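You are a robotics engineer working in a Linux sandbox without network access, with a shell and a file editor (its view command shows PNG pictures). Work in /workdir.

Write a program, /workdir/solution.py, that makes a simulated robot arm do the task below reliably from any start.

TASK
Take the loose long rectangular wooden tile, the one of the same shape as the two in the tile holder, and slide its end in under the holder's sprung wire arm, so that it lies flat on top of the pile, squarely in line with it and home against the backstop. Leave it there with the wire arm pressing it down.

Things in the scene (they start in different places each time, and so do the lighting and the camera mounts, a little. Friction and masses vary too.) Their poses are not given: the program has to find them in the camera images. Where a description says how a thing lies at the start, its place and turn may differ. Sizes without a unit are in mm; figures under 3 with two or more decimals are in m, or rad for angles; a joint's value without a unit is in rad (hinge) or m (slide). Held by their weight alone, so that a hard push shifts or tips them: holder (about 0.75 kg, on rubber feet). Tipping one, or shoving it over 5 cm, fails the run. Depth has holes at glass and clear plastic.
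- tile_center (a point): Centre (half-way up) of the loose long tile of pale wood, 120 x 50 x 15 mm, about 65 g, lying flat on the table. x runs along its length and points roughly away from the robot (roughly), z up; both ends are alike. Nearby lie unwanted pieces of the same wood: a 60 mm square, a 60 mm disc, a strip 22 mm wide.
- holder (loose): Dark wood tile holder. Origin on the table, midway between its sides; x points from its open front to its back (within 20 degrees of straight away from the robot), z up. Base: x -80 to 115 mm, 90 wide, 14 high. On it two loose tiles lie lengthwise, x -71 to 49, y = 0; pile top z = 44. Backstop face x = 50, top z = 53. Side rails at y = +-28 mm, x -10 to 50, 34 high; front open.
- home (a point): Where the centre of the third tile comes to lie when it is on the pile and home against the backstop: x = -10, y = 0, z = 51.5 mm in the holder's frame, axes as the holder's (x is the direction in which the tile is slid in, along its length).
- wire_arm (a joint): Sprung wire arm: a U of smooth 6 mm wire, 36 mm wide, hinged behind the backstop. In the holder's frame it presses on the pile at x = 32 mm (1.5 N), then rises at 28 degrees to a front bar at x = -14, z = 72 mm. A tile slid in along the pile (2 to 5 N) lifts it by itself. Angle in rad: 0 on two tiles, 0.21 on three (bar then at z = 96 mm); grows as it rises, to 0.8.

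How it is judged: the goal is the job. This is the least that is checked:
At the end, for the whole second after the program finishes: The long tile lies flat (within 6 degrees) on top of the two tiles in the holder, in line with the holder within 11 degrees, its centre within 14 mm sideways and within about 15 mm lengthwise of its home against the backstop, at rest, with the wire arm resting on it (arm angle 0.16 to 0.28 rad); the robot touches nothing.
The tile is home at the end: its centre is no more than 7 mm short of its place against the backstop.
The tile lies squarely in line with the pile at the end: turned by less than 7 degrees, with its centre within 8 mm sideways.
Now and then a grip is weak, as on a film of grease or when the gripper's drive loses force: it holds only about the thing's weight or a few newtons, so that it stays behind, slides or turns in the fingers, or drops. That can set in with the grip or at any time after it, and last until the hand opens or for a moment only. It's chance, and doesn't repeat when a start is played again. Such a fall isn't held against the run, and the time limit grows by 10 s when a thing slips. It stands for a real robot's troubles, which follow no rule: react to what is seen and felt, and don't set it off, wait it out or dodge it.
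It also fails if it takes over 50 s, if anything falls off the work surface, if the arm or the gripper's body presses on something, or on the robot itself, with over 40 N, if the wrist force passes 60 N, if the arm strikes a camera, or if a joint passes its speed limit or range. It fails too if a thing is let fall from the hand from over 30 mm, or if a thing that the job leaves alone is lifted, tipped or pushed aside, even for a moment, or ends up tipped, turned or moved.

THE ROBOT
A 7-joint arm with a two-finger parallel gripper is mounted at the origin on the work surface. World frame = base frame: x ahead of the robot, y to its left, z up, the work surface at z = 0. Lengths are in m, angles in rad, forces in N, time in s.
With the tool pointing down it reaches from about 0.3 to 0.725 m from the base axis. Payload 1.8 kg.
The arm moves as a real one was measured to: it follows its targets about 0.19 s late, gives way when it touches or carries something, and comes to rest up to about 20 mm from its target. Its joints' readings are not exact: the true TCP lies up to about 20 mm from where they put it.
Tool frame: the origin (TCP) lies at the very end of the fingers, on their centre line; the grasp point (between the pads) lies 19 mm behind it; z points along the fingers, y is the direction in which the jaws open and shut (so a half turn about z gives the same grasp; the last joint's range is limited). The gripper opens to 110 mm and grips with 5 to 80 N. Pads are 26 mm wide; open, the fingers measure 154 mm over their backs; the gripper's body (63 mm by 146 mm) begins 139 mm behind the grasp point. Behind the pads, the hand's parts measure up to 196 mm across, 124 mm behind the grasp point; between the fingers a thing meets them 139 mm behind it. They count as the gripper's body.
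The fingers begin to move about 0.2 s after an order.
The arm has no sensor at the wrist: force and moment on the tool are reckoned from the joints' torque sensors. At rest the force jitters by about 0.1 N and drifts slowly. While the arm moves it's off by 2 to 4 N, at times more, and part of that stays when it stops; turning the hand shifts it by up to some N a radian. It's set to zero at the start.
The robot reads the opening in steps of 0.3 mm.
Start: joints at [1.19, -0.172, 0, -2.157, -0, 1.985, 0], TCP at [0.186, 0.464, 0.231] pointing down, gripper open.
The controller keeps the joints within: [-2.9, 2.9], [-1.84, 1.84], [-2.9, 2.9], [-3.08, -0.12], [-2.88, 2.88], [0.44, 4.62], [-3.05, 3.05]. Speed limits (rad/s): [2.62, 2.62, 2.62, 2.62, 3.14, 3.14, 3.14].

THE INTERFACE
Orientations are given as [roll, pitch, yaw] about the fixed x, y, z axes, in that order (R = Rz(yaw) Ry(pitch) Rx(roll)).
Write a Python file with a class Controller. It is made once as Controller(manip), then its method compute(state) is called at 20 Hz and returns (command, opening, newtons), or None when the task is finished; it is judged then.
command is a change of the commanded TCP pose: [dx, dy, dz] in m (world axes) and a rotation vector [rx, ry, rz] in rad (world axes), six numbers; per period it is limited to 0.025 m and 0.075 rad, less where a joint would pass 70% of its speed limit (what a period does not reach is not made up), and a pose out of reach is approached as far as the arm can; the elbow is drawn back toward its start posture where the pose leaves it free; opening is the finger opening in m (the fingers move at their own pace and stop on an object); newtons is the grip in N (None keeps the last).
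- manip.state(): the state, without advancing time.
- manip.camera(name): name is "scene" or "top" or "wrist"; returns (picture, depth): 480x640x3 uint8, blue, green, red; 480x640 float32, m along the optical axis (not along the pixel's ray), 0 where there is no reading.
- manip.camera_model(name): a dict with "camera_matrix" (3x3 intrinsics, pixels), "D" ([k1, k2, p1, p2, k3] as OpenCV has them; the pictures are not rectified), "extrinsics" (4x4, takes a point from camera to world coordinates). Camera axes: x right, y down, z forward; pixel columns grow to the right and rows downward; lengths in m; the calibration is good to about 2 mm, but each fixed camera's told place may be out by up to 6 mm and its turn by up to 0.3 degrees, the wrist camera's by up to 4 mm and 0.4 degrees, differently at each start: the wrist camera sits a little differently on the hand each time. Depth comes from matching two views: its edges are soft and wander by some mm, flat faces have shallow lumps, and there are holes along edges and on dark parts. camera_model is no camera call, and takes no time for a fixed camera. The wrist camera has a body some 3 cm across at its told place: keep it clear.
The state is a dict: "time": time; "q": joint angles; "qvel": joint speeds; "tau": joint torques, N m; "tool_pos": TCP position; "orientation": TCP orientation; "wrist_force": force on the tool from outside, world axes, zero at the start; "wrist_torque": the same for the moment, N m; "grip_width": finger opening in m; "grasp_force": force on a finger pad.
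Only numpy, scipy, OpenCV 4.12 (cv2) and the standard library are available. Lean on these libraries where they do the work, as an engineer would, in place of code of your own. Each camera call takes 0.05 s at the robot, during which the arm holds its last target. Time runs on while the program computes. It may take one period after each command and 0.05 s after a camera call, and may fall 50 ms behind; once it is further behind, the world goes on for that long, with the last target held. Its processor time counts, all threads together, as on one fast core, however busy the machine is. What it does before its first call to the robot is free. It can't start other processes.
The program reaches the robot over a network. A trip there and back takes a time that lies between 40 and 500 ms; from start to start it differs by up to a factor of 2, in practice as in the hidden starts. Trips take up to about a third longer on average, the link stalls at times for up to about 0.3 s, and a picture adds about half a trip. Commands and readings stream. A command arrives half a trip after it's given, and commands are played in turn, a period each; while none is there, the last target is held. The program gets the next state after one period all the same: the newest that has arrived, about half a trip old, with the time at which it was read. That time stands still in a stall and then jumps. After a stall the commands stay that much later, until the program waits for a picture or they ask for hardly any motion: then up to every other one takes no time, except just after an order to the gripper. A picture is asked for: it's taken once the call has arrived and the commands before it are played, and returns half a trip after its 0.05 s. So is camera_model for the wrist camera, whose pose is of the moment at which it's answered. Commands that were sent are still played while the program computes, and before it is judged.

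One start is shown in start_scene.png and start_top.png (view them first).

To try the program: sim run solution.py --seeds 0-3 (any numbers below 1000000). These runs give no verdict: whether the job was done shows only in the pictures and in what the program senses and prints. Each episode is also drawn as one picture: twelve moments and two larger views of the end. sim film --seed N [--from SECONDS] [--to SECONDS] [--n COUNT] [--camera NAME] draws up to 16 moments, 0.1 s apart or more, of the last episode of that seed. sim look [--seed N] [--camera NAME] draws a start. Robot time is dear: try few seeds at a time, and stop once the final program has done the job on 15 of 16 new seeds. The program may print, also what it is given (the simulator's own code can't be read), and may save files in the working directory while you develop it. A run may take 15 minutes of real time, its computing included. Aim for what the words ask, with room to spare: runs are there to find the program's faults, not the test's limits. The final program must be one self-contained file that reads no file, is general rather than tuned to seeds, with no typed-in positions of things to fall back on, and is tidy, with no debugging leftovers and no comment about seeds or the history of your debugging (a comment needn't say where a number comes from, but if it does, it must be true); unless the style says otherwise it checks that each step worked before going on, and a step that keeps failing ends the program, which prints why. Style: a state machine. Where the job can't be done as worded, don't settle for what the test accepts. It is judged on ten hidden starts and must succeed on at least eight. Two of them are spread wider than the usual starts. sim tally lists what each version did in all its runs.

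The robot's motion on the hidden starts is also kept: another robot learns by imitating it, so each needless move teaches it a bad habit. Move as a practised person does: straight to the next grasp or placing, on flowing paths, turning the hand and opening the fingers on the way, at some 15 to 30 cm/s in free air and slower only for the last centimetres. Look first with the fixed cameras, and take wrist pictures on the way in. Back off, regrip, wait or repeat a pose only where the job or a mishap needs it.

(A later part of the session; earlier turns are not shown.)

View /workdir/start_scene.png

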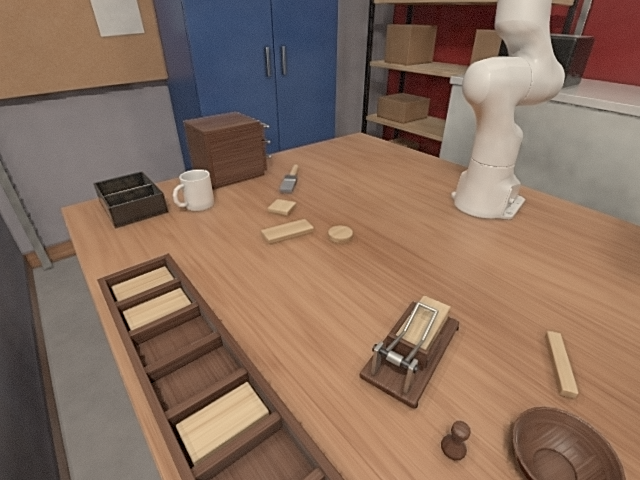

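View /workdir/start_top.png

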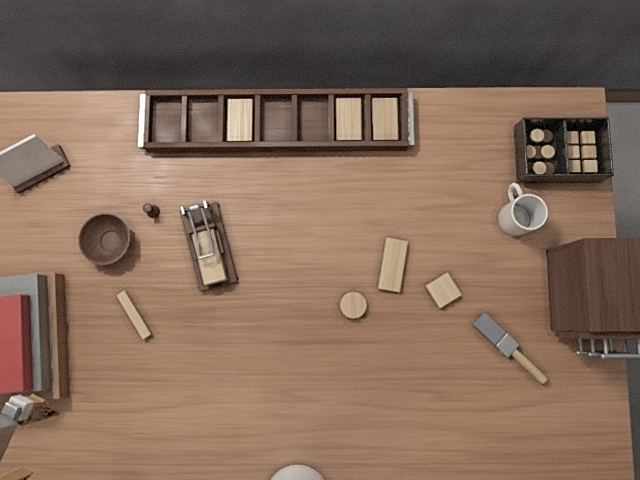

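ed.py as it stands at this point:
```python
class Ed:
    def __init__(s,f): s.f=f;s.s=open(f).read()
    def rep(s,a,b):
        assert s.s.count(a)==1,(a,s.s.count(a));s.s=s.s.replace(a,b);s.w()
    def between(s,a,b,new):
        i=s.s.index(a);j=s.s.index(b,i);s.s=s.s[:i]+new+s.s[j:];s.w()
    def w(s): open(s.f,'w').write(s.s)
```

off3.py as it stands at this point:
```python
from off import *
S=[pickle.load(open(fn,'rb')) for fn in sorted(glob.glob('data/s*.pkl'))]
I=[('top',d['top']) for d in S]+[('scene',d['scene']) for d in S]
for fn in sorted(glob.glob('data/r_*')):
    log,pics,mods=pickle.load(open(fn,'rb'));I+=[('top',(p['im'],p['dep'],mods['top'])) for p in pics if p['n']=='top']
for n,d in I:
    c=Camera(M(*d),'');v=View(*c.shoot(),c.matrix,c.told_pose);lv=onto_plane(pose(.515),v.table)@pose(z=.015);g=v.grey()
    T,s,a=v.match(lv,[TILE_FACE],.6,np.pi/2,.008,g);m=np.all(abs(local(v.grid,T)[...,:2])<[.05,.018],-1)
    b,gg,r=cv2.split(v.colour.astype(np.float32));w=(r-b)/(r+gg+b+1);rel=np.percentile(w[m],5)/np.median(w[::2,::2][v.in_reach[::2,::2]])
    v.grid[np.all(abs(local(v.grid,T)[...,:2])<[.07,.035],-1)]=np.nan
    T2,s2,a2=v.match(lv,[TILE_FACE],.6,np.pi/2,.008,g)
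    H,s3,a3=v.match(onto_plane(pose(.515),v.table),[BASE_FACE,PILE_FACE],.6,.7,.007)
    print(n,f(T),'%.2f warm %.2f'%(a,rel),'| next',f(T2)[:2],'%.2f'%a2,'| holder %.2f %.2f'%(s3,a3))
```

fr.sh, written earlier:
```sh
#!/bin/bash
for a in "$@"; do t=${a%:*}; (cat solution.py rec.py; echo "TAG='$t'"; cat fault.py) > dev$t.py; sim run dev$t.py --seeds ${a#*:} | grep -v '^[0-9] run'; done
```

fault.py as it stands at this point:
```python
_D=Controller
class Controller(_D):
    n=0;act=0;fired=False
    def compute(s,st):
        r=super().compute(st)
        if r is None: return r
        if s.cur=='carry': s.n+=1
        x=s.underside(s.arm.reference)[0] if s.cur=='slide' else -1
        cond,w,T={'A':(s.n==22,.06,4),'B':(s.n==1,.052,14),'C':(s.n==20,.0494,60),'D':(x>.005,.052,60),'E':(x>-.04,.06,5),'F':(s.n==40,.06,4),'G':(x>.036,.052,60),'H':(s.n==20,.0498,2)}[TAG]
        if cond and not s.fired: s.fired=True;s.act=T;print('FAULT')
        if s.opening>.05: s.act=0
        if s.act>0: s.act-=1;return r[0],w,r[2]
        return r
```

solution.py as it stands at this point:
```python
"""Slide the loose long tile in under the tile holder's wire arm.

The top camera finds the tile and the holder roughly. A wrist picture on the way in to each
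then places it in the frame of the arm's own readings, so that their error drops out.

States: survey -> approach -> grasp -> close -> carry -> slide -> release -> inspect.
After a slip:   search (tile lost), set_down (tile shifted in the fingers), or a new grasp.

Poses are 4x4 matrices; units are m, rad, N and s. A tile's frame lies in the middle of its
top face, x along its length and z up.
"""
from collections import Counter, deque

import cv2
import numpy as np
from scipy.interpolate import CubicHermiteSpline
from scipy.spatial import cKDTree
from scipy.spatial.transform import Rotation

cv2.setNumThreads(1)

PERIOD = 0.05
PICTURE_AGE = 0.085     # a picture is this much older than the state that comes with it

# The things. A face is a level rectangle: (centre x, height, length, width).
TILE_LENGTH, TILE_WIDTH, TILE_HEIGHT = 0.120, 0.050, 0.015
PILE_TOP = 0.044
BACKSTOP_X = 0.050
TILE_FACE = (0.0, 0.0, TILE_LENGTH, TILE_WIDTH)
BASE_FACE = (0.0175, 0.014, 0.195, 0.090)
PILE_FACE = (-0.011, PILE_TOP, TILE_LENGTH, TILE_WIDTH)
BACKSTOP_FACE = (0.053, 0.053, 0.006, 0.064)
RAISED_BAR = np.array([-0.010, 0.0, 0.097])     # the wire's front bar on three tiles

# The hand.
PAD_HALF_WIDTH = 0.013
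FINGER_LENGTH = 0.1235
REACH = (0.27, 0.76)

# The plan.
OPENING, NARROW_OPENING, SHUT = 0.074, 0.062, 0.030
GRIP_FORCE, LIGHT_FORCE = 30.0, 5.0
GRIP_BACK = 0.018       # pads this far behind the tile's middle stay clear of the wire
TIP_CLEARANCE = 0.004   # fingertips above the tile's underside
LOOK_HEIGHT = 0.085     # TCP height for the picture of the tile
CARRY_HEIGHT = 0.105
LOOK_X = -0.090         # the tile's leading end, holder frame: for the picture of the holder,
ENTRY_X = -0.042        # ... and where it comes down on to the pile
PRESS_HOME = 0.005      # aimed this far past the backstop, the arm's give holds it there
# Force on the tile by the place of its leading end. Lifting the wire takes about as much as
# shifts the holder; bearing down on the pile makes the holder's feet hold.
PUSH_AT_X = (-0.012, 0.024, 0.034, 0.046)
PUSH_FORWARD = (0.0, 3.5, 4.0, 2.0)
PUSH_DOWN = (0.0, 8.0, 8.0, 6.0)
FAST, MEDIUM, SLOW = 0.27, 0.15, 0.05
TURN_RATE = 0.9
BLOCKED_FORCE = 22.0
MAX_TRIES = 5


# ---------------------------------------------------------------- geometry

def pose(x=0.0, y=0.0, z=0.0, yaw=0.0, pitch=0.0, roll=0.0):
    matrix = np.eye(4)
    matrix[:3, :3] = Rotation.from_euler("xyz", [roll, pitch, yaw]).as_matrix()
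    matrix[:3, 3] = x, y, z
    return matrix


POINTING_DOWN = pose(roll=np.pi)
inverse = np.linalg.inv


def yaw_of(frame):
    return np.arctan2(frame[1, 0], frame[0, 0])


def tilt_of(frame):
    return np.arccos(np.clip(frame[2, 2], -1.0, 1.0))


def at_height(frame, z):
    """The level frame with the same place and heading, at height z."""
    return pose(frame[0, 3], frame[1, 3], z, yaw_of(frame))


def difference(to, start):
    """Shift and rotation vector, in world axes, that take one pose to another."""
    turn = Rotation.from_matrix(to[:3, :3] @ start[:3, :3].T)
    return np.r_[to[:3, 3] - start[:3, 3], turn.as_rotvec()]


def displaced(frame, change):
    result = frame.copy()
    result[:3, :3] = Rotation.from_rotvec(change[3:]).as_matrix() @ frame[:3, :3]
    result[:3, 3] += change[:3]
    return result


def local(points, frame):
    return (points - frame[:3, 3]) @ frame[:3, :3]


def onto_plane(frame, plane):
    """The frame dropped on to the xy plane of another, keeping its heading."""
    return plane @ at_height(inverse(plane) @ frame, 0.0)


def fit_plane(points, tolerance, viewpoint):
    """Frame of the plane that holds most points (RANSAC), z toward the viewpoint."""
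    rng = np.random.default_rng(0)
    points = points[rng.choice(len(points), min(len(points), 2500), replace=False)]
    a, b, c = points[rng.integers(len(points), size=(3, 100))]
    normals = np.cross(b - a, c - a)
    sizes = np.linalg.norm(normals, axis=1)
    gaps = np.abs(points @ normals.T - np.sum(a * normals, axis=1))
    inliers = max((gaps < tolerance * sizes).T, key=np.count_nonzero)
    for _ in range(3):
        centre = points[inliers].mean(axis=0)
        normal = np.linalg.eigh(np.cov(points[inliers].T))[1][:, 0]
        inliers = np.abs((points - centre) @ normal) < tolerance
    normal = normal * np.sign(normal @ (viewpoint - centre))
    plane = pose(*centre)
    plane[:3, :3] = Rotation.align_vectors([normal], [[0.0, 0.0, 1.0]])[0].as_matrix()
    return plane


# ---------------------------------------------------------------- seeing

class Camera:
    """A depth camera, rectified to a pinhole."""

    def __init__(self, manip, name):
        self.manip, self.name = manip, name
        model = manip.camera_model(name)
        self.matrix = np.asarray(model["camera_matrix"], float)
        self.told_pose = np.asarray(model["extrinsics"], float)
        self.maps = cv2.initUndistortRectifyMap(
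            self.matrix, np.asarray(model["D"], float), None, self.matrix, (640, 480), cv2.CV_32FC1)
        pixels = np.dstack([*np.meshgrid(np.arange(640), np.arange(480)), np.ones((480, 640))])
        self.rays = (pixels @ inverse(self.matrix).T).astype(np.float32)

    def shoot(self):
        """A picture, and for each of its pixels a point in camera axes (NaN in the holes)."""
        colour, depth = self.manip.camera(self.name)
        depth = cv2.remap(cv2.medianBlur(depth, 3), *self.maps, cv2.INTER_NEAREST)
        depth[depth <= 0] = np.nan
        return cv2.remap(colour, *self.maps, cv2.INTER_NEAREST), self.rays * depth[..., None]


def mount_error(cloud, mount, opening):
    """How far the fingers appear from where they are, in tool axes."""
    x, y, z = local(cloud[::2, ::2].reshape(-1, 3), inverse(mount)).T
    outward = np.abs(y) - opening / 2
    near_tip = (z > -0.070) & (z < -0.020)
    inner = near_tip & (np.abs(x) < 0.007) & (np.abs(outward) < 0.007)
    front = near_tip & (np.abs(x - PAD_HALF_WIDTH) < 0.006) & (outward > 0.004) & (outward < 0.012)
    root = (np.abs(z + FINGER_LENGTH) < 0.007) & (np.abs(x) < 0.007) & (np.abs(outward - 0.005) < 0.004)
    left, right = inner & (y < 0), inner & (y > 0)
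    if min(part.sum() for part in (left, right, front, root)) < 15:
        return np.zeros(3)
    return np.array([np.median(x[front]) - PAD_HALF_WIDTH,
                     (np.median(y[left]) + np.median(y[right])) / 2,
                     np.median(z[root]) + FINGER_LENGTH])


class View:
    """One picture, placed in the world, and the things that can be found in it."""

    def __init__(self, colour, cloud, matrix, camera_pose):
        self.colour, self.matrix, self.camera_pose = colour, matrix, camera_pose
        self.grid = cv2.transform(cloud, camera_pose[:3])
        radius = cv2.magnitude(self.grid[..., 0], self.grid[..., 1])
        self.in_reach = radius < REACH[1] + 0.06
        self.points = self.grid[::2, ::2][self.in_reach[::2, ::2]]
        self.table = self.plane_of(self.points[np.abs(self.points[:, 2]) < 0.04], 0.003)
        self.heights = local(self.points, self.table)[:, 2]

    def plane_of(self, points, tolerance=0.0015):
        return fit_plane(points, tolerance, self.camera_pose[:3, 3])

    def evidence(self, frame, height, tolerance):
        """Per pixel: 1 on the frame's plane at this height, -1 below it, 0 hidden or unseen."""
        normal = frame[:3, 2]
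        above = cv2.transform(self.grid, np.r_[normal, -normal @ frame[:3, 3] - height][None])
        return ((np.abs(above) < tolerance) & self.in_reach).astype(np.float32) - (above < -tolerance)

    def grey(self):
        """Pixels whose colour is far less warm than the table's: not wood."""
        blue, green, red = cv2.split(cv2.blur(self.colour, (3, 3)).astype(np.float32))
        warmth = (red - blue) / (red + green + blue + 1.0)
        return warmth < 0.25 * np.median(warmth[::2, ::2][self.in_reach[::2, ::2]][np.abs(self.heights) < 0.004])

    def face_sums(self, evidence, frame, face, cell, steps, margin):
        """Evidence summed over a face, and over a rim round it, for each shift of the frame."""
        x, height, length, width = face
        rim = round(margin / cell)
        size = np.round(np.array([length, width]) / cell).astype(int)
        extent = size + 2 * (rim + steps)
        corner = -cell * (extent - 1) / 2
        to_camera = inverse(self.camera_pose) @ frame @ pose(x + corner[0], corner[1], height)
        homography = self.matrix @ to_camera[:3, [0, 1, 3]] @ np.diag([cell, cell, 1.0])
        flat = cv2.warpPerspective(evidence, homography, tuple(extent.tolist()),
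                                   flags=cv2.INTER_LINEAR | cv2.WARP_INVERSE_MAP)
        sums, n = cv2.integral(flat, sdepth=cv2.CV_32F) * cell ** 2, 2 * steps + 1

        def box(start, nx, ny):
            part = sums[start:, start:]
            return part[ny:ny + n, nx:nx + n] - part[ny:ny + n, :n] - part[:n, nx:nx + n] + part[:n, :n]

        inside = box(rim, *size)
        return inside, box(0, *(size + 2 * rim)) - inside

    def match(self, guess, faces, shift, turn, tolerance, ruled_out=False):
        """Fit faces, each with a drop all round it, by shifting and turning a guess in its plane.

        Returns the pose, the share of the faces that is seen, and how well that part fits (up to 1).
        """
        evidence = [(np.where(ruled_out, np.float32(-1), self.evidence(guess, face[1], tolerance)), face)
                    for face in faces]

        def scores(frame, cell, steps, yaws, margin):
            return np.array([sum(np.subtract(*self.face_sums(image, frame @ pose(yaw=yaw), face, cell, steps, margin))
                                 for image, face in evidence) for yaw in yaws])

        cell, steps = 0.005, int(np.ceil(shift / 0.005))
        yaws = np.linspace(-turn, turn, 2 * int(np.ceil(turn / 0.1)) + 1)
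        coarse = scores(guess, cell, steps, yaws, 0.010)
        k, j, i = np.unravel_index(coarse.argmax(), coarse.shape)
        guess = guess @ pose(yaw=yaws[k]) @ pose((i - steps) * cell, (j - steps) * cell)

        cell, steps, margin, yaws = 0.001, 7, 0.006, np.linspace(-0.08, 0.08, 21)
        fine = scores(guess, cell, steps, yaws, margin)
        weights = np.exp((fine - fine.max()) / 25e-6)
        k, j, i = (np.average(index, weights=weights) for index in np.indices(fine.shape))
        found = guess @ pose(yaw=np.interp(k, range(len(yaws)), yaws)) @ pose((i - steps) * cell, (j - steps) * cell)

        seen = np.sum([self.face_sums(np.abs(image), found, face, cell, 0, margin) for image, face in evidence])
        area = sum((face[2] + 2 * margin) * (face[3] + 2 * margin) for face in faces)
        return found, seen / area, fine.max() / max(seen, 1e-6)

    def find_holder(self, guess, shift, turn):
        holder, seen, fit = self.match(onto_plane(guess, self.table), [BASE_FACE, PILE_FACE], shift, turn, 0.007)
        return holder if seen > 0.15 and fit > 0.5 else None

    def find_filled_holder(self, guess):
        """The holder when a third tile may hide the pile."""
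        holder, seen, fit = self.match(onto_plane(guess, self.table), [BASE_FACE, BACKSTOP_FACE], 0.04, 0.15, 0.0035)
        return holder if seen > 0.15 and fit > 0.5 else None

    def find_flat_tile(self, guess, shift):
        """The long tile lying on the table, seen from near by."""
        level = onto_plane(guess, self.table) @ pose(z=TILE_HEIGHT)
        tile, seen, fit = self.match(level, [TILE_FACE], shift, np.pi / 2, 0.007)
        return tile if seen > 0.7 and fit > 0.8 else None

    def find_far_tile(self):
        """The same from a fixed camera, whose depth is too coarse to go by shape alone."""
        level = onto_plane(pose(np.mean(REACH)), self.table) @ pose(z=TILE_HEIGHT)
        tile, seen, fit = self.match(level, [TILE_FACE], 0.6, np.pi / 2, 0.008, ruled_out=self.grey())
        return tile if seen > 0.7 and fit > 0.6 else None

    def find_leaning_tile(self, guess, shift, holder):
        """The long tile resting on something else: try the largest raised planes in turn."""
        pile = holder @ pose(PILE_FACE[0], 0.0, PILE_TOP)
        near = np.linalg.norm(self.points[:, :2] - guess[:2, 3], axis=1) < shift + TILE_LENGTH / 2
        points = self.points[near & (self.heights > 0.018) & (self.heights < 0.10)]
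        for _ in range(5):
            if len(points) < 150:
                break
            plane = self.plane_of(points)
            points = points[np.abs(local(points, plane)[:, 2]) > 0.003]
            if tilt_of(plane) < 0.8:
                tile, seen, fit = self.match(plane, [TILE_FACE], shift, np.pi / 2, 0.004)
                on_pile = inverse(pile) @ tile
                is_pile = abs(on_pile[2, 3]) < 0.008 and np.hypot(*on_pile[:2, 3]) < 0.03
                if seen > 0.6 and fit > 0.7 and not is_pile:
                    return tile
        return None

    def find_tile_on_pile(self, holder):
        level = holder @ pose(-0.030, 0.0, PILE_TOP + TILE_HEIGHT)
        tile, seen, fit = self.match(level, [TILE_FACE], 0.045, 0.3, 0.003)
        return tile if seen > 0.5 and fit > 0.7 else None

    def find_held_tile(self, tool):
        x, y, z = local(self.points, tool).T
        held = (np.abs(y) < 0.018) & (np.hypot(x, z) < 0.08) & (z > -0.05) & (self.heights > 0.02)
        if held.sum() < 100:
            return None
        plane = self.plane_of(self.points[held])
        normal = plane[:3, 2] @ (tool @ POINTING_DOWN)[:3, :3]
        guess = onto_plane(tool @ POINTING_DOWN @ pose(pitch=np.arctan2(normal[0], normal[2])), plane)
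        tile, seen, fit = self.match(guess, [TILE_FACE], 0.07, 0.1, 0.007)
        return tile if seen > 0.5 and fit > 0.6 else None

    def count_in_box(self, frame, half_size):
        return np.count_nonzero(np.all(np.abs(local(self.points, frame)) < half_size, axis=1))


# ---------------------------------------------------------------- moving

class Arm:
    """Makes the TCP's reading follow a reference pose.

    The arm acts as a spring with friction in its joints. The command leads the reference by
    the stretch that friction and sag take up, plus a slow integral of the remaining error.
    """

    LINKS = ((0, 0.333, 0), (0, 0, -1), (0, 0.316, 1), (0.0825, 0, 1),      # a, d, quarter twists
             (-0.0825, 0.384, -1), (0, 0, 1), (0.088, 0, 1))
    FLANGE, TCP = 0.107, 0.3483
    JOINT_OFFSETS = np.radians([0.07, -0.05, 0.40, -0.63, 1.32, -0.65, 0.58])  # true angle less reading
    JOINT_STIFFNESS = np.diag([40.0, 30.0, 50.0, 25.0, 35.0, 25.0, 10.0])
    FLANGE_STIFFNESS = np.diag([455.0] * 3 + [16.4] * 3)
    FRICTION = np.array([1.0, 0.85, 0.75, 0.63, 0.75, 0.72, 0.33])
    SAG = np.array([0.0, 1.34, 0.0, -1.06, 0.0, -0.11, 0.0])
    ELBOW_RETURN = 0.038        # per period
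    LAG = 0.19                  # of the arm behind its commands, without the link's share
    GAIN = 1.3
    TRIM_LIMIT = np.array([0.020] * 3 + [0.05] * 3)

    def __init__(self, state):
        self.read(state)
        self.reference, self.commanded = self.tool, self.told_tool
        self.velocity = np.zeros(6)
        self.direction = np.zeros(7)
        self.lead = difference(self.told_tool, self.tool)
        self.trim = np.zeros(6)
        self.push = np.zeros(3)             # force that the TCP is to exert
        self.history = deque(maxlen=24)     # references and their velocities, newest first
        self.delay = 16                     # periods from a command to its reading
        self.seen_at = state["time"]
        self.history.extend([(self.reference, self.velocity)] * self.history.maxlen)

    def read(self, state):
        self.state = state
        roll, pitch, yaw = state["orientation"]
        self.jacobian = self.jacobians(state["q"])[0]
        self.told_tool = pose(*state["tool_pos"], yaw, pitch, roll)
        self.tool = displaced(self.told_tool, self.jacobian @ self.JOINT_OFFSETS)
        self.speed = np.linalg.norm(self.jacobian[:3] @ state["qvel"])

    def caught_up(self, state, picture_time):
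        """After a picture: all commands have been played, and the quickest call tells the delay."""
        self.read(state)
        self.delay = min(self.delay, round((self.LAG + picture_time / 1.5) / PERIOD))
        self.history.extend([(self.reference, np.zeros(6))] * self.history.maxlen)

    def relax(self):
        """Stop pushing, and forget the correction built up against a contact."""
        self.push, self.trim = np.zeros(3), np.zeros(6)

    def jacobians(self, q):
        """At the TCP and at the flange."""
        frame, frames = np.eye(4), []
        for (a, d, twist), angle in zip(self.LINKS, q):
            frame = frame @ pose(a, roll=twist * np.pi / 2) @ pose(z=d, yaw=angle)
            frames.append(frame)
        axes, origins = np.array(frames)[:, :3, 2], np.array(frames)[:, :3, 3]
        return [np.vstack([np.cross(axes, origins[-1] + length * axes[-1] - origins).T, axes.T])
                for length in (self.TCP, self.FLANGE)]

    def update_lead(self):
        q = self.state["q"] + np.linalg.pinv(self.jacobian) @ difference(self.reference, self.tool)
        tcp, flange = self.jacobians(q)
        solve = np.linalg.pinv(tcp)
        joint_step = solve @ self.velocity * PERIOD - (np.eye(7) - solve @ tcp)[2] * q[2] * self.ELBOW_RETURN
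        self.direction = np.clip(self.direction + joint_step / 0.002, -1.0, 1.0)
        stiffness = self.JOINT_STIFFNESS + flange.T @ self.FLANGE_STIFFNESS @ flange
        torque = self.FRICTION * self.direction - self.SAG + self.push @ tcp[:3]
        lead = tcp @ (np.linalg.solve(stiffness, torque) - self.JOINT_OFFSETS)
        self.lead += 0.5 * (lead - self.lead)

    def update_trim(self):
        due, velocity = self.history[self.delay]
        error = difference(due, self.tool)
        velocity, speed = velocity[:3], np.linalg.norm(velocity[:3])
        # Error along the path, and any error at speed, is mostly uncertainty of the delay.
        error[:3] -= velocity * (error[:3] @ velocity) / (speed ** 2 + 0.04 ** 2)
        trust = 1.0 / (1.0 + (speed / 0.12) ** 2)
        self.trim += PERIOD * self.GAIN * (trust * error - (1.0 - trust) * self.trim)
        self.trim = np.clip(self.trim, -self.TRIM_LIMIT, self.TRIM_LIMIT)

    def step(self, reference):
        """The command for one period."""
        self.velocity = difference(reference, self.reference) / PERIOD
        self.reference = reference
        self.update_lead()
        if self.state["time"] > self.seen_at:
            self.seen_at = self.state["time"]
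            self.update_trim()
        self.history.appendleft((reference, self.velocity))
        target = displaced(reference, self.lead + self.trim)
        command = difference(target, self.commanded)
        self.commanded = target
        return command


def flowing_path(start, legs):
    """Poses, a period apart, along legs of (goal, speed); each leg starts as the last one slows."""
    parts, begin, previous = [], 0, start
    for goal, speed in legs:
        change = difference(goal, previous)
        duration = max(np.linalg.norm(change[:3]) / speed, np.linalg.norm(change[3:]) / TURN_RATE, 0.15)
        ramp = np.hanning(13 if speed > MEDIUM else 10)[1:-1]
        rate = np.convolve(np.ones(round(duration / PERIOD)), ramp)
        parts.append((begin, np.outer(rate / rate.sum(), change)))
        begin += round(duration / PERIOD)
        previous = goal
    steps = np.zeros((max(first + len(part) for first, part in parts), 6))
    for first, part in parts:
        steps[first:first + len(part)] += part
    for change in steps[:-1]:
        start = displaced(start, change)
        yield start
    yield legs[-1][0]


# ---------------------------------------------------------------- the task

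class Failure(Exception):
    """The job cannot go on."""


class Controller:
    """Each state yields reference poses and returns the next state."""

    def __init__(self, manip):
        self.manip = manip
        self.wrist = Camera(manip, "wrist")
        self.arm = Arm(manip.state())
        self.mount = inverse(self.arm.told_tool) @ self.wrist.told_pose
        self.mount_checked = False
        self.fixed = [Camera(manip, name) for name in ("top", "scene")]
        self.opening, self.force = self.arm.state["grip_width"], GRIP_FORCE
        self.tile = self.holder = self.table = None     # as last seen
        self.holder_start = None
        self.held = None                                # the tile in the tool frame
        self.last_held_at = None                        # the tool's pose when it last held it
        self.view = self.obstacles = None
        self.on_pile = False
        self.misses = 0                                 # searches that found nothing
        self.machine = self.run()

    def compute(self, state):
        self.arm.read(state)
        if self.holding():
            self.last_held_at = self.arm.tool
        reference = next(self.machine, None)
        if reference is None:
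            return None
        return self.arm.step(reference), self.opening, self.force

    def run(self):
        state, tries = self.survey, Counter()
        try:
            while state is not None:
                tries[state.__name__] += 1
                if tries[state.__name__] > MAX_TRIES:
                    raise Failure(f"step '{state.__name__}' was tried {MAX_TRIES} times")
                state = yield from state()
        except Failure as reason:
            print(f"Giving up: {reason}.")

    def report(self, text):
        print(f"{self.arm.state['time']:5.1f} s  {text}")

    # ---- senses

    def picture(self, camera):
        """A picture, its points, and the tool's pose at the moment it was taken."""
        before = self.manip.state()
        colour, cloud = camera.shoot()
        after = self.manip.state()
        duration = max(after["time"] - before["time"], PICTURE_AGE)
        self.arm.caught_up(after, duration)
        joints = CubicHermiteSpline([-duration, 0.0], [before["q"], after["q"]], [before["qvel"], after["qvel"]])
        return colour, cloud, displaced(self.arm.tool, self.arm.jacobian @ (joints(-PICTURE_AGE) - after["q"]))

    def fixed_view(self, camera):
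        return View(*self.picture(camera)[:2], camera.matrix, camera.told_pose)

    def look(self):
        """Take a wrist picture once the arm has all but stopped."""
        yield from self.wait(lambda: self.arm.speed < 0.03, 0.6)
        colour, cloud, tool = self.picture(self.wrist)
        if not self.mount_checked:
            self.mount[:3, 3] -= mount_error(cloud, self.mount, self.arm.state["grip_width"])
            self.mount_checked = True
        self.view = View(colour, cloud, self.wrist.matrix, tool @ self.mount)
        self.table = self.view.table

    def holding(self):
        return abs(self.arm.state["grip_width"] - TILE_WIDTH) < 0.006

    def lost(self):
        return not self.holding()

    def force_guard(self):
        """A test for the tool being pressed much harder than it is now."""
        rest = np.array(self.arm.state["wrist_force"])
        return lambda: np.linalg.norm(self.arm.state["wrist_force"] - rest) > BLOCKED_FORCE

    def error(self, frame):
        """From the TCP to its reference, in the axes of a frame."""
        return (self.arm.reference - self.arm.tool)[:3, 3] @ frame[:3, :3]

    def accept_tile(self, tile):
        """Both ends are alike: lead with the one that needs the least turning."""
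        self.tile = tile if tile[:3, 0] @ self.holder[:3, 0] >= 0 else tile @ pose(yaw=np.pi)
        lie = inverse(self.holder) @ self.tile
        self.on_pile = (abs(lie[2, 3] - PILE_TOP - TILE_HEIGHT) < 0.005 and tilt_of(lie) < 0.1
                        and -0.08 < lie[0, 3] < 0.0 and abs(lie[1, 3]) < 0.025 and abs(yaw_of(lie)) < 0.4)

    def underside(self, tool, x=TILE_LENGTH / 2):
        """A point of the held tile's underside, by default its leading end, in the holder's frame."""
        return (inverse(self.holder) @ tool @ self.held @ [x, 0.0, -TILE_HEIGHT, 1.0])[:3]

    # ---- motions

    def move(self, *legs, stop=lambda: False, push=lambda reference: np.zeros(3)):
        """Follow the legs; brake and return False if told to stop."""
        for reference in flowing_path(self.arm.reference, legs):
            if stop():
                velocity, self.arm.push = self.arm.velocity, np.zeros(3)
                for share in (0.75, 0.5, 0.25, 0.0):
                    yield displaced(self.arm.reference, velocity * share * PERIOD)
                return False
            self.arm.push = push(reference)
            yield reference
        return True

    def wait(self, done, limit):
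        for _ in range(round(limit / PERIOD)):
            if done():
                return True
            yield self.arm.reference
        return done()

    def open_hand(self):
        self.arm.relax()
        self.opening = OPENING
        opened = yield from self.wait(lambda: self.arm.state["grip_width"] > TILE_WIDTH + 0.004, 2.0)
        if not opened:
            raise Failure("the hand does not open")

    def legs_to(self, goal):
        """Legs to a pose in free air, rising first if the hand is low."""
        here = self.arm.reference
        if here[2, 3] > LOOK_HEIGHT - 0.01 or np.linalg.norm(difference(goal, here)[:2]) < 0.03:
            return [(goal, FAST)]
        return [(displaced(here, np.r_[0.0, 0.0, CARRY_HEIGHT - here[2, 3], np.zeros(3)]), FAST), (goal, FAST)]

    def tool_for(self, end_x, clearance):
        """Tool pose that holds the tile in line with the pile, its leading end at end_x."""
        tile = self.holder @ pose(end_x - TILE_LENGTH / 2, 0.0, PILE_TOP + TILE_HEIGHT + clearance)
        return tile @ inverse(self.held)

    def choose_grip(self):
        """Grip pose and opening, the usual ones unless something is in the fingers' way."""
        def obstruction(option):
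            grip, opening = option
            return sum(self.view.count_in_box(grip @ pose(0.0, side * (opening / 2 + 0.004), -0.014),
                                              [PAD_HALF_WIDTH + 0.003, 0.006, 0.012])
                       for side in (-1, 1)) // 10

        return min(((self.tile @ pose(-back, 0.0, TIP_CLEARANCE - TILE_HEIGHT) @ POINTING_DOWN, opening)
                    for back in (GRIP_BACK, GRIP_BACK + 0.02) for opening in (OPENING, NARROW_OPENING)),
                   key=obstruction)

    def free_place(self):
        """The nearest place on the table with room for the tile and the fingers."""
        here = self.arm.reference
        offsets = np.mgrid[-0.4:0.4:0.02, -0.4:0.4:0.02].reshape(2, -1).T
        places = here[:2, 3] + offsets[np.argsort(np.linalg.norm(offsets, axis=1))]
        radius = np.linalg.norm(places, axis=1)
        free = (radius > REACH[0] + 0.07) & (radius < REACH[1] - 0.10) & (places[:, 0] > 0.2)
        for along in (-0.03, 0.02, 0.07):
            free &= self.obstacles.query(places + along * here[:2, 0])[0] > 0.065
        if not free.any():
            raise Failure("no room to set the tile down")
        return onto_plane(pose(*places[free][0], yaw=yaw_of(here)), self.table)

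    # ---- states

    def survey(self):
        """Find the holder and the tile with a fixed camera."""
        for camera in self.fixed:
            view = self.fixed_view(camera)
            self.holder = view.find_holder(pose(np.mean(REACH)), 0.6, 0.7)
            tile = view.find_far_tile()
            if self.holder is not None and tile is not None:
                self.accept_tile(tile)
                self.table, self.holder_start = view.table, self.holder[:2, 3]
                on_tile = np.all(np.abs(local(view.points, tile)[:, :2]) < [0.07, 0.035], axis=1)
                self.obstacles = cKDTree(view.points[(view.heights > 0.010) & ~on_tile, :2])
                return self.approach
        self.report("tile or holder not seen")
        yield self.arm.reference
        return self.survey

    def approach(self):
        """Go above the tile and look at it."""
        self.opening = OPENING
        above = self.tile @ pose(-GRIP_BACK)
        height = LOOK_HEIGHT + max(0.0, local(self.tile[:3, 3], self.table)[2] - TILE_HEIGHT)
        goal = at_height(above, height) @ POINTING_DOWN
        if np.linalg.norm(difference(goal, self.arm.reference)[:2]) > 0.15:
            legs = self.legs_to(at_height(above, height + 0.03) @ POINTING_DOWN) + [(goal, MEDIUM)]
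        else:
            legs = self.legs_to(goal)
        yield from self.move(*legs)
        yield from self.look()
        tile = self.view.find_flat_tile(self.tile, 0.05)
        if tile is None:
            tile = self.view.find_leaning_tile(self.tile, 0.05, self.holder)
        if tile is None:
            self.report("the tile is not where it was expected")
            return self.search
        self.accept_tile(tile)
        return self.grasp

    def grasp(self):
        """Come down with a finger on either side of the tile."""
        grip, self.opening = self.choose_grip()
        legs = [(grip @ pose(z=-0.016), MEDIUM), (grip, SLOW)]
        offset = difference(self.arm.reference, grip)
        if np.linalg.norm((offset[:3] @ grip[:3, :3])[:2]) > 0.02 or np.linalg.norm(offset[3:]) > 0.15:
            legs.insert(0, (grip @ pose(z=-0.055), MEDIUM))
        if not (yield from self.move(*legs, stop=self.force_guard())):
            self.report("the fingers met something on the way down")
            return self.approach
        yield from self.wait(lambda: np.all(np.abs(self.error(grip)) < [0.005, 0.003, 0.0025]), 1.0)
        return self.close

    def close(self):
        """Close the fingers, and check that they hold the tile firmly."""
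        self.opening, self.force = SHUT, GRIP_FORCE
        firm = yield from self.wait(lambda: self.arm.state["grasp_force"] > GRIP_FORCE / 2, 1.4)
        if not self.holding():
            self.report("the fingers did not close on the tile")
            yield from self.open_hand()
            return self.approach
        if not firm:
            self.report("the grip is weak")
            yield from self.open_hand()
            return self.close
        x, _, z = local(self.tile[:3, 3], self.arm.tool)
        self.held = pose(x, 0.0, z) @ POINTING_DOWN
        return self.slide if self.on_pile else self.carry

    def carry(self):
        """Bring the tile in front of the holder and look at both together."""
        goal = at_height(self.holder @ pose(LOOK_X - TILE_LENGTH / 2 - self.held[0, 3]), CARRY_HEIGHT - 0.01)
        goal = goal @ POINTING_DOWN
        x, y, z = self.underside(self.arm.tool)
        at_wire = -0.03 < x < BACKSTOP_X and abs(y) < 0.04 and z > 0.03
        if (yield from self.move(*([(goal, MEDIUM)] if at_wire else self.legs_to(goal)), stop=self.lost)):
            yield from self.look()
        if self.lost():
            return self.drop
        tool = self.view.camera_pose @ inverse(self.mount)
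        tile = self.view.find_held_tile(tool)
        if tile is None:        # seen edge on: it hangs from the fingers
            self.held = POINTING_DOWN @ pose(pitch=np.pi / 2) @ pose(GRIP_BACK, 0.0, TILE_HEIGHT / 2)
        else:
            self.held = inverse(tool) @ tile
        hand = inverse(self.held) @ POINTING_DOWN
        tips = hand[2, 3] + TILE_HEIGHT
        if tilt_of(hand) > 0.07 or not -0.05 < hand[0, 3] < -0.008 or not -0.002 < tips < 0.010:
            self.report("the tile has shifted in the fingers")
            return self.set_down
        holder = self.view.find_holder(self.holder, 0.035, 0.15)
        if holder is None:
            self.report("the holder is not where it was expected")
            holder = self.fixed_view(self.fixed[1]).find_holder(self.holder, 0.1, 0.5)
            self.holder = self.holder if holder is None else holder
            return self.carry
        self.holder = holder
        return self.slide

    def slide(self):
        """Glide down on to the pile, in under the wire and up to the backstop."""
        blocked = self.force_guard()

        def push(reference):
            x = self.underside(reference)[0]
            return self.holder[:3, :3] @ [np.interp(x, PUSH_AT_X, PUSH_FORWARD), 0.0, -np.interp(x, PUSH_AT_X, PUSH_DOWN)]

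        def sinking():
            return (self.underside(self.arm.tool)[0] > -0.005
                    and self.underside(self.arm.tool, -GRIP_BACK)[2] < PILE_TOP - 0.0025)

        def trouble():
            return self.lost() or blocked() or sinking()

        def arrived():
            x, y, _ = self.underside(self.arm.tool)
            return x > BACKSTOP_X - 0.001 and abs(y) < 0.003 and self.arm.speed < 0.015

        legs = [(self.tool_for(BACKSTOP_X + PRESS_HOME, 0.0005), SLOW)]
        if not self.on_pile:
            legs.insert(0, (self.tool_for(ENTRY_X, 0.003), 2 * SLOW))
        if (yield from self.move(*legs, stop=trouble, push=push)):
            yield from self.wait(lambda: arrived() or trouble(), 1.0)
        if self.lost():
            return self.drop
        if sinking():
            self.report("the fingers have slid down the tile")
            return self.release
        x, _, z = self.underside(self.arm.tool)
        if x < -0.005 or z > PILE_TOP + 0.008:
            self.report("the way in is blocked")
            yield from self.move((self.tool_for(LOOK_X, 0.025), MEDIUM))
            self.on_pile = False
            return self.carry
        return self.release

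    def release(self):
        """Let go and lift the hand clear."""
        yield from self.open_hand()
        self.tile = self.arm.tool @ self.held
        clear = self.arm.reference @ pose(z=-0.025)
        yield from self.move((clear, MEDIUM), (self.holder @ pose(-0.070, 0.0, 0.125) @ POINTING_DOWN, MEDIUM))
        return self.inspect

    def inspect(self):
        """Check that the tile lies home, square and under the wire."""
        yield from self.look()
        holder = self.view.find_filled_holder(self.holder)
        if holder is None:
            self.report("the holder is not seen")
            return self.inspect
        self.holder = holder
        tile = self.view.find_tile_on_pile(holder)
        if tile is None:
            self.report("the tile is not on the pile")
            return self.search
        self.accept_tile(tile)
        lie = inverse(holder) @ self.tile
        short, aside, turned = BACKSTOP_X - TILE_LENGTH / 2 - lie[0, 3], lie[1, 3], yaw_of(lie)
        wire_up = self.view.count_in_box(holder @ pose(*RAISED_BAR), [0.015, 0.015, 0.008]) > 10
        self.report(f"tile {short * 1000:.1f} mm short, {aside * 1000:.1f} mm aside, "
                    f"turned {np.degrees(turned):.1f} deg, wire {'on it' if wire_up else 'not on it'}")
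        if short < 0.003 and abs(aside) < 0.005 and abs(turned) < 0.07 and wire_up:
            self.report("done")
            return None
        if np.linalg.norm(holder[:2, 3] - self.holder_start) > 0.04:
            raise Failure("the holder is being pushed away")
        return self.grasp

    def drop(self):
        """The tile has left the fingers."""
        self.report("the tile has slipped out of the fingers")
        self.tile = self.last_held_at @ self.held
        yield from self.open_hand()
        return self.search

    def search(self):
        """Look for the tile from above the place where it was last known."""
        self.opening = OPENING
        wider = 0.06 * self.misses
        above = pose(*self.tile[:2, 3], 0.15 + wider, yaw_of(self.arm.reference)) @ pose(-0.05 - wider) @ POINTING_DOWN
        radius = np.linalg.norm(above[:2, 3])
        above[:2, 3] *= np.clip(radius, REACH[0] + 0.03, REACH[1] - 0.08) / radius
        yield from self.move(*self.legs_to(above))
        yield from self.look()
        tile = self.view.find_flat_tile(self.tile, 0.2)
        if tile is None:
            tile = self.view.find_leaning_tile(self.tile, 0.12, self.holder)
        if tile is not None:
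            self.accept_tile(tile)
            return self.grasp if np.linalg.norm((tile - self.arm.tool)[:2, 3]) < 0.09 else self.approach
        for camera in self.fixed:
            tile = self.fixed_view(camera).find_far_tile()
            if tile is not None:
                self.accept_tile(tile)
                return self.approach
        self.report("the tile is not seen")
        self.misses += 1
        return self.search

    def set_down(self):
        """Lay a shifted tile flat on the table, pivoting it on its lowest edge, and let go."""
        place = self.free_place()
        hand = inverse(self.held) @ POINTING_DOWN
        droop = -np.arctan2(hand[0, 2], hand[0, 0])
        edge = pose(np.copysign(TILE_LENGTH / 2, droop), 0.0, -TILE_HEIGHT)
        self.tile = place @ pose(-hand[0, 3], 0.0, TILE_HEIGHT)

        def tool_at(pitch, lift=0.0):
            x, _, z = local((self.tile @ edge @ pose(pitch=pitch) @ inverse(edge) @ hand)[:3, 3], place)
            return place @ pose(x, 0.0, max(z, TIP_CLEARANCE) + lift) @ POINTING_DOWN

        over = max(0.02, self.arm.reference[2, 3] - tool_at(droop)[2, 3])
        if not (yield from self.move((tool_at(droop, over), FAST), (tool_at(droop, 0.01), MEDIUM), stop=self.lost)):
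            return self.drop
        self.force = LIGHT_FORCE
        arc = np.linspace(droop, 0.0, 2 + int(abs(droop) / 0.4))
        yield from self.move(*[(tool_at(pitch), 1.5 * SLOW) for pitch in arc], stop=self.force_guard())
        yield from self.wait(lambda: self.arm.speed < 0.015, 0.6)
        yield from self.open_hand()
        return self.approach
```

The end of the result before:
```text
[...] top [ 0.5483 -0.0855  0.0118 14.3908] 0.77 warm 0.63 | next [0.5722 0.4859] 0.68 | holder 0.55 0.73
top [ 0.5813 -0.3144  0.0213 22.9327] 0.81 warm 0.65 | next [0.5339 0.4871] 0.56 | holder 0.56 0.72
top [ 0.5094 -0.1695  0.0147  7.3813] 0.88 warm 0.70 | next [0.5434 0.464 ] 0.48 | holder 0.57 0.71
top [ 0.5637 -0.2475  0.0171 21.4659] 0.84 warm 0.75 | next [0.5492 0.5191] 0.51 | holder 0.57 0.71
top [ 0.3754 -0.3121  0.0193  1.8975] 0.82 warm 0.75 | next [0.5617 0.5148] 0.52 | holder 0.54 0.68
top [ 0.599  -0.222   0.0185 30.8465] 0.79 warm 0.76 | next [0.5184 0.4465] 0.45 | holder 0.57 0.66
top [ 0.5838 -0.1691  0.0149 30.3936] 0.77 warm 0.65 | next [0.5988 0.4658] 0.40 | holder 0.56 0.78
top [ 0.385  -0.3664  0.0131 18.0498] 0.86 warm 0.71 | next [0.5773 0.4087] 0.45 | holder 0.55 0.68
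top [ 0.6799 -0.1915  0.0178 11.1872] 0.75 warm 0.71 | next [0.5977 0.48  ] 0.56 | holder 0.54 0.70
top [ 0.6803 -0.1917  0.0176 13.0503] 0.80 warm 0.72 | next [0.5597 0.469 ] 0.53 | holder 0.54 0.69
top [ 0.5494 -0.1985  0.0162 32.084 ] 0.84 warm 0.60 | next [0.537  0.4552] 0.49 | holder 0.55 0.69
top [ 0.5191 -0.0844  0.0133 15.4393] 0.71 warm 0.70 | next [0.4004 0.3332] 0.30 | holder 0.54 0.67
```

```bash
cd /workdir; python3 - <<'E'
from ed import Ed
e=Ed('solution.py');rep=e.rep
rep("[(np.where(ruled_out, np.float32(-1), self.evidence(guess, face[1], tolerance)), face)\n                    for face in faces]","[(self.evidence(guess, face[1], tolerance, ruled_out), face) for face in faces]")
e.between("    def evidence(","    def grey",'''    def evidence(self, frame, height, tolerance, ruled_out):
        """Per pixel: 1 on the frame's plane at this height, -1 below it or ruled out, 0 hidden."""
        normal = frame[:3, 2]
        above = cv2.transform(self.grid, np.r_[normal, -normal @ frame[:3, 3] - height][None])
        on_plane = (np.abs(above) < tolerance) & self.in_reach
        return on_plane.astype(np.float32) - 2 * (on_plane & ruled_out).astype(np.float32) - (above < -tolerance)

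''')
rep("np.pi / 2, 0.008, ruled_out","np.pi / 2, 0.007, ruled_out")
E
sed -i "s/,.008,g/,.007,g/; s/'%.2f'%a2/'%.2f seen %.2f'%(a2,s2)/" off3.py; python3 off3.py
cat >> fault.py <<'E'
    def choose_grip(s):
        g,o=super().choose_grip()
        if TAG in 'TU' and not s.fired:
            s.fired=True;a={'T':.3,'U':.75}[TAG];g=g@pose(z=-.013*np.sin(a),pitch=a)
        return g,o
E
sed -i "s/'H':(s.n==20,.0498,2)}\[TAG\]/'H':(s.n==20,.0500,60)}.get(TAG,(0,0,0))/" fault.py;  ./fr.sh B:21 T:24 U:25 H:26 G:27
```

```text
top [ 0.5405 -0.3503  0.0216  8.8411] 0.84 warm 0.69 | next [ 0.5129 -0.0052] 0.80 seen 0.41 | holder 0.53 0.69
top [ 0.3841 -0.2398  0.0014 -0.0195] 0.82 warm 0.66 | next [ 0.5902 -0.2163] 0.26 seen 1.00 | holder 0.53 0.73
top [ 0.552  -0.2288  0.016  44.1788] 0.84 warm 0.74 | next [ 0.5893 -0.3558] 0.25 seen 1.00 | holder 0.58 0.70
top [  0.5871  -0.1495   0.016  -24.7047] 0.81 warm 0.63 | next [0.5711 0.4724] 0.60 seen 0.60 | holder 0.55 0.69
top [  0.4472  -0.3801   0.0097 -31.3209] 0.83 warm 0.70 | next [0.3765 0.4055] 0.29 seen 1.00 | holder 0.54 0.68
top [ 0.5843 -0.1681  0.0148 27.1835] 0.84 warm 0.67 | next [0.6204 0.1215] 0.72 seen 0.44 | holder 0.56 0.74
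scene [ 0.534  -0.3395  0.0077  9.5258] 0.70 warm 0.69 | next [0.5931 0.0222] 0.81 seen 0.70 | holder 0.58 0.81
scene [ 0.3961 -0.2392  0.0068  0.6502] 0.69 warm 0.71 | next [0.0464 0.0263] 0.62 seen 0.77 | holder 0.53 0.86
scene [ 0.5579 -0.2158  0.0143 40.1998] 0.78 warm 0.72 | next [0.6201 0.1174] 0.81 seen 0.61 | holder 0.52 0.84
scene [  0.58    -0.1444   0.0184 -27.801 ] 0.75 warm 0.66 | next [0.5841 0.0653] 0.81 seen 0.67 | holder 0.57 0.83
scene [  0.4601  -0.3748   0.0171 -29.0106] 0.72 warm 0.76 | next [ 0.4982 -0.5887] 0.77 seen 0.69 | holder 0.56 0.85
scene [ 0.596  -0.1597  0.0178 28.5414] 0.82 warm 0.69 | next [0.0543 0.0247] 0.62 seen 0.74 | holder 0.52 0.87
top [ 0.5629 -0.2738  0.0161 18.0853] 0.81 warm 0.70 | next [ 0.6458 -0.2201] 0.45 seen 0.74 | holder 0.55 0.74
top [ 0.5534 -0.0847  0.0118 15.5574] 0.79 warm 0.63 | next [0.5737 0.4864] 0.62 seen 0.62 | holder 0.55 0.73
top [ 0.5817 -0.3139  0.0213 23.227 ] 0.81 warm 0.65 | next [0.5341 0.4885] 0.52 seen 0.61 | holder 0.56 0.72
top [ 0.5094 -0.1693  0.0147  7.2363] 0.86 warm 0.70 | next [0.5414 0.4641] 0.41 seen 0.78 | holder 0.57 0.71
top [ 0.5634 -0.2482  0.0171 20.5994] 0.83 warm 0.76 | next [0.5488 0.5178] 0.45 seen 0.68 | holder 0.57 0.71
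top [ 0.3749 -0.3123  0.0193  1.2246] 0.81 warm 0.75 | next [0.5624 0.5155] 0.49 seen 0.56 | holder 0.54 0.68
top [ 0.5985 -0.223   0.0185 30.9231] 0.82 warm 0.76 | next [0.5173 0.4508] 0.34 seen 0.82 | holder 0.57 0.66
top [ 0.5836 -0.1689  0.0149 28.8137] 0.79 warm 0.66 | next [0.5675 0.5171] 0.60 seen 0.55 | holder 0.56 0.78
top [ 0.3851 -0.3661  0.0131 17.9404] 0.85 warm 0.71 | next [0.517  0.4375] 0.39 seen 0.72 | holder 0.55 0.68
top [ 0.6795 -0.1917  0.0178 10.9526] 0.70 warm 0.71 | next [0.5986 0.4794] 0.54 seen 0.62 | holder 0.54 0.70
top [ 0.68   -0.1913  0.0176 11.8679] 0.79 warm 0.71 | next [0.4482 0.4024] 0.23 seen 1.00 | holder 0.54 0.69
top [ 0.5494 -0.1993  0.0162 33.3377] 0.86 warm 0.61 | next [0.5378 0.4541] 0.44 seen 0.73 | holder 0.55 0.69
top [ 0.5196 -0.0831  0.0133 15.1473] 0.66 warm 0.70 | next [0.4042 0.3325] 0.23 seen 1.00 | holder 0.54 0.67
seed 21: ran (21.65 s, 0.1 s of it while the program computed)
  peaks (forces smoothed over 0.04 s; joint_speed as a share of its limit): {'wrist_N': 10.3, 'joint_speed': 0.31}
  printed:
       > approach 0.42 [0.1726 0.4594 0.224 ] 6
       > grasp 4.68 [ 0.6639 -0.1925  0.0822] 6
       > close 5.88 [ 0.6598 -0.2013  0.0065] 6
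       > carry 6.33 [ 0.661  -0.2016  0.0048] 6
    FAULT
      7.6 s  the tile has slipped out of the fingers
       > drop 7.63 [ 0.6162 -0.1097  0.1049] 6
       > search 8.13 [ 0.5802 -0.0685  0.1035] 6
       > grasp 9.64 [ 0.6174 -0.1746  0.15  ] 6
       > close 11.39 [ 0.6594 -0.2013  0.0057] 6
       > carry 11.85 [ 0.6602 -0.2018  0.0042] 6
       > slide 15.2 [0.3733 0.2494 0.0971] 6
       > release 18.21 [0.4998 0.2068 0.0476] 6
       > inspect 19.51 [0.48   0.2176 0.1105] 6
     20.0 s  tile -0.8 mm short, 0.3 mm aside, turned 0.4 deg, wire on it
     20.0 s  done
       > end 20.0 [0.4582 0.218  0.1267] 6
    rec B536_202
seed 21 drawn, picture: /workdir/pics/film_42_21.png
seed 24: ran (25.52 s, 0.07 s of it while the program computed)
  peaks (forces smoothed over 0.04 s; joint_speed as a share of its limit): {'wrist_N': 8.57, 'joint_speed': 0.43}
  printed:
       > approach 0.53 [0.1726 0.4593 0.224 ] 7
       > grasp 4.99 [ 0.5751 -0.3042  0.0822] 7
       > close 7.24 [ 0.5773 -0.3153  0.0134] 7
       > carry 7.68 [ 0.5776 -0.3158  0.0119] 7
     11.1 s  the tile has shifted in the fingers
       > set_down 11.12 [0.3716 0.2183 0.0953] 7
       > approach 13.53 [0.3133 0.2188 0.0126] 7
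       > grasp 14.85 [0.3147 0.2182 0.0912] 7
       > close 16.01 [0.3121 0.2178 0.0062] 7
       > carry 16.46 [0.313  0.2184 0.0018] 7
       > slide 18.14 [0.3738 0.2168 0.0932] 7
       > release 21.39 [0.5178 0.2119 0.0465] 7
       > inspect 22.94 [0.5158 0.2111 0.0829] 7
     23.9 s  tile -0.5 mm short, 1.6 mm aside, turned 0.1 deg, wire on it
     23.9 s  done
       > end 23.86 [0.473  0.2095 0.1269] 7
    rec T542_217
seed 24 drawn, picture: /workdir/pics/film_43_24.png
seed 25: ran (25.11 s, 0.09 s of it while the program computed)
  peaks (forces smoothed over 0.04 s; joint_speed as a share of its limit): {'wrist_N': 8.75, 'joint_speed': 0.7}
  printed:
       > approach 0.42 [0.1726 0.4593 0.224 ] 6
       > grasp 4.95 [ 0.5337 -0.355   0.0821] 6
       > close 7.7 [ 0.5364 -0.3572  0.0165] 6
       > carry 8.29 [ 0.5375 -0.3568  0.014 ] 6
     11.2 s  the tile has shifted in the fingers
       > set_down 11.16 [ 0.4393 -0.035   0.0986] 6
       > approach 13.7 [0.4005 0.0082 0.0184] 6
       > grasp 14.96 [0.398  0.0096 0.0946] 6
       > close 16.51 [0.4032 0.0053 0.0035] 6
       > carry 16.96 [0.406  0.0067 0.0042] 6
       > slide 18.61 [ 0.4414 -0.0331  0.0937] 6
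       > release 21.66 [ 0.5822 -0.0378  0.0491] 6
       > inspect 23.0 [ 0.5615 -0.0398  0.1143] 6
     23.5 s  tile 0.1 mm short, -0.8 mm aside, turned 0.8 deg, wire on it
     23.5 s  done
       > end 23.49 [ 0.5385 -0.0383  0.1277] 6
    rec U599_-40
seed 25 drawn, picture: /workdir/pics/film_44_25.png
seed 26: ran (28.92 s, 0.05 s of it while the program computed)
  peaks (forces smoothed over 0.04 s; joint_speed as a share of its limit): {'wrist_N': 10.98, 'joint_speed': 0.26}
  printed:
       > approach 0.46 [0.1726 0.4593 0.224 ] 7
       > grasp 4.62 [ 0.5419 -0.253   0.0827] 6
       > close 5.83 [ 0.5508 -0.253   0.0048] 6
       > carry 6.28 [ 0.5522 -0.2533  0.0028] 6
    FAULT
      9.3 s  the tile has shifted in the fingers
       > set_down 9.3 [0.3786 0.1754 0.0975] 6
       > approach 12.91 [0.3399 0.1548 0.0083] 6
     14.5 s  the tile is not where it was expected
       > search 14.5 [0.3409 0.1549 0.0913] 6
       > approach 15.82 [0.3073 0.148  0.1554] 6
       > grasp 18.0 [ 0.4817 -0.073   0.0814] 6
       > close 19.24 [ 0.4619 -0.0736  0.0054] 6
       > carry 19.64 [ 0.463  -0.0739  0.0044] 6
       > slide 21.95 [0.3588 0.1721 0.096 ] 6
       > release 25.25 [0.5043 0.198  0.0487] 6
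       > inspect 26.55 [0.5051 0.1994 0.0877] 6
     27.3 s  tile -0.4 mm short, -1.2 mm aside, turned 0.0 deg, wire on it
     27.3 s  done
       > end 27.27 [0.481  0.1947 0.125 ] 6
    rec H545_206
seed 26 drawn, picture: /workdir/pics/film_45_26.png
seed 27: ran (28.84 s, 0.07 s of it while the program computed)
  peaks (forces smoothed over 0.04 s; joint_speed as a share of its limit): {'wrist_N': 10.17, 'joint_speed': 0.25}
  printed:
       > approach 0.66 [0.1727 0.4593 0.224 ] 7
       > grasp 4.25 [ 0.551  -0.0116  0.0832] 7
       > close 5.62 [ 0.5467 -0.0078  0.0052] 7
       > carry 6.21 [ 0.5479 -0.0081  0.0032] 7
      8.7 s  the tile has shifted in the fingers
       > set_down 8.7 [0.3726 0.1349 0.0971] 7
       > approach 11.2 [0.3391 0.1746 0.0047] 7
       > grasp 12.65 [0.34   0.176  0.0915] 7
       > close 14.0 [0.3378 0.1733 0.005 ] 7
       > carry 14.61 [0.3383 0.173  0.0007] 7
       > slide 16.56 [0.3781 0.1322 0.0943] 7
    FAULT
     19.7 s  the fingers have slid down the tile
       > release 19.71 [0.5082 0.1232 0.041 ] 7
       > inspect 21.25 [0.5041 0.1266 0.0948] 7
     22.1 s  tile 19.8 mm short, 0.3 mm aside, turned 0.6 deg, wire on it
       > grasp 22.15 [0.462  0.1286 0.1304] 7
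       > close 23.36 [0.4909 0.1224 0.0492] 7
       > slide 23.86 [0.4919 0.1227 0.0463] 7
       > release 24.91 [0.5111 0.1237 0.0462] 7
       > inspect 26.31 [0.5016 0.1269 0.1003] 7
     27.0 s  tile -0.7 mm short, 1.5 mm aside, turned 1.8 deg, wire on it
     27.0 s  done
       > end 27.03 [0.4676 0.1279 0.1256] 7
    rec G545_114
seed 27 drawn, picture: /workdir/pics/film_46_27.png
```

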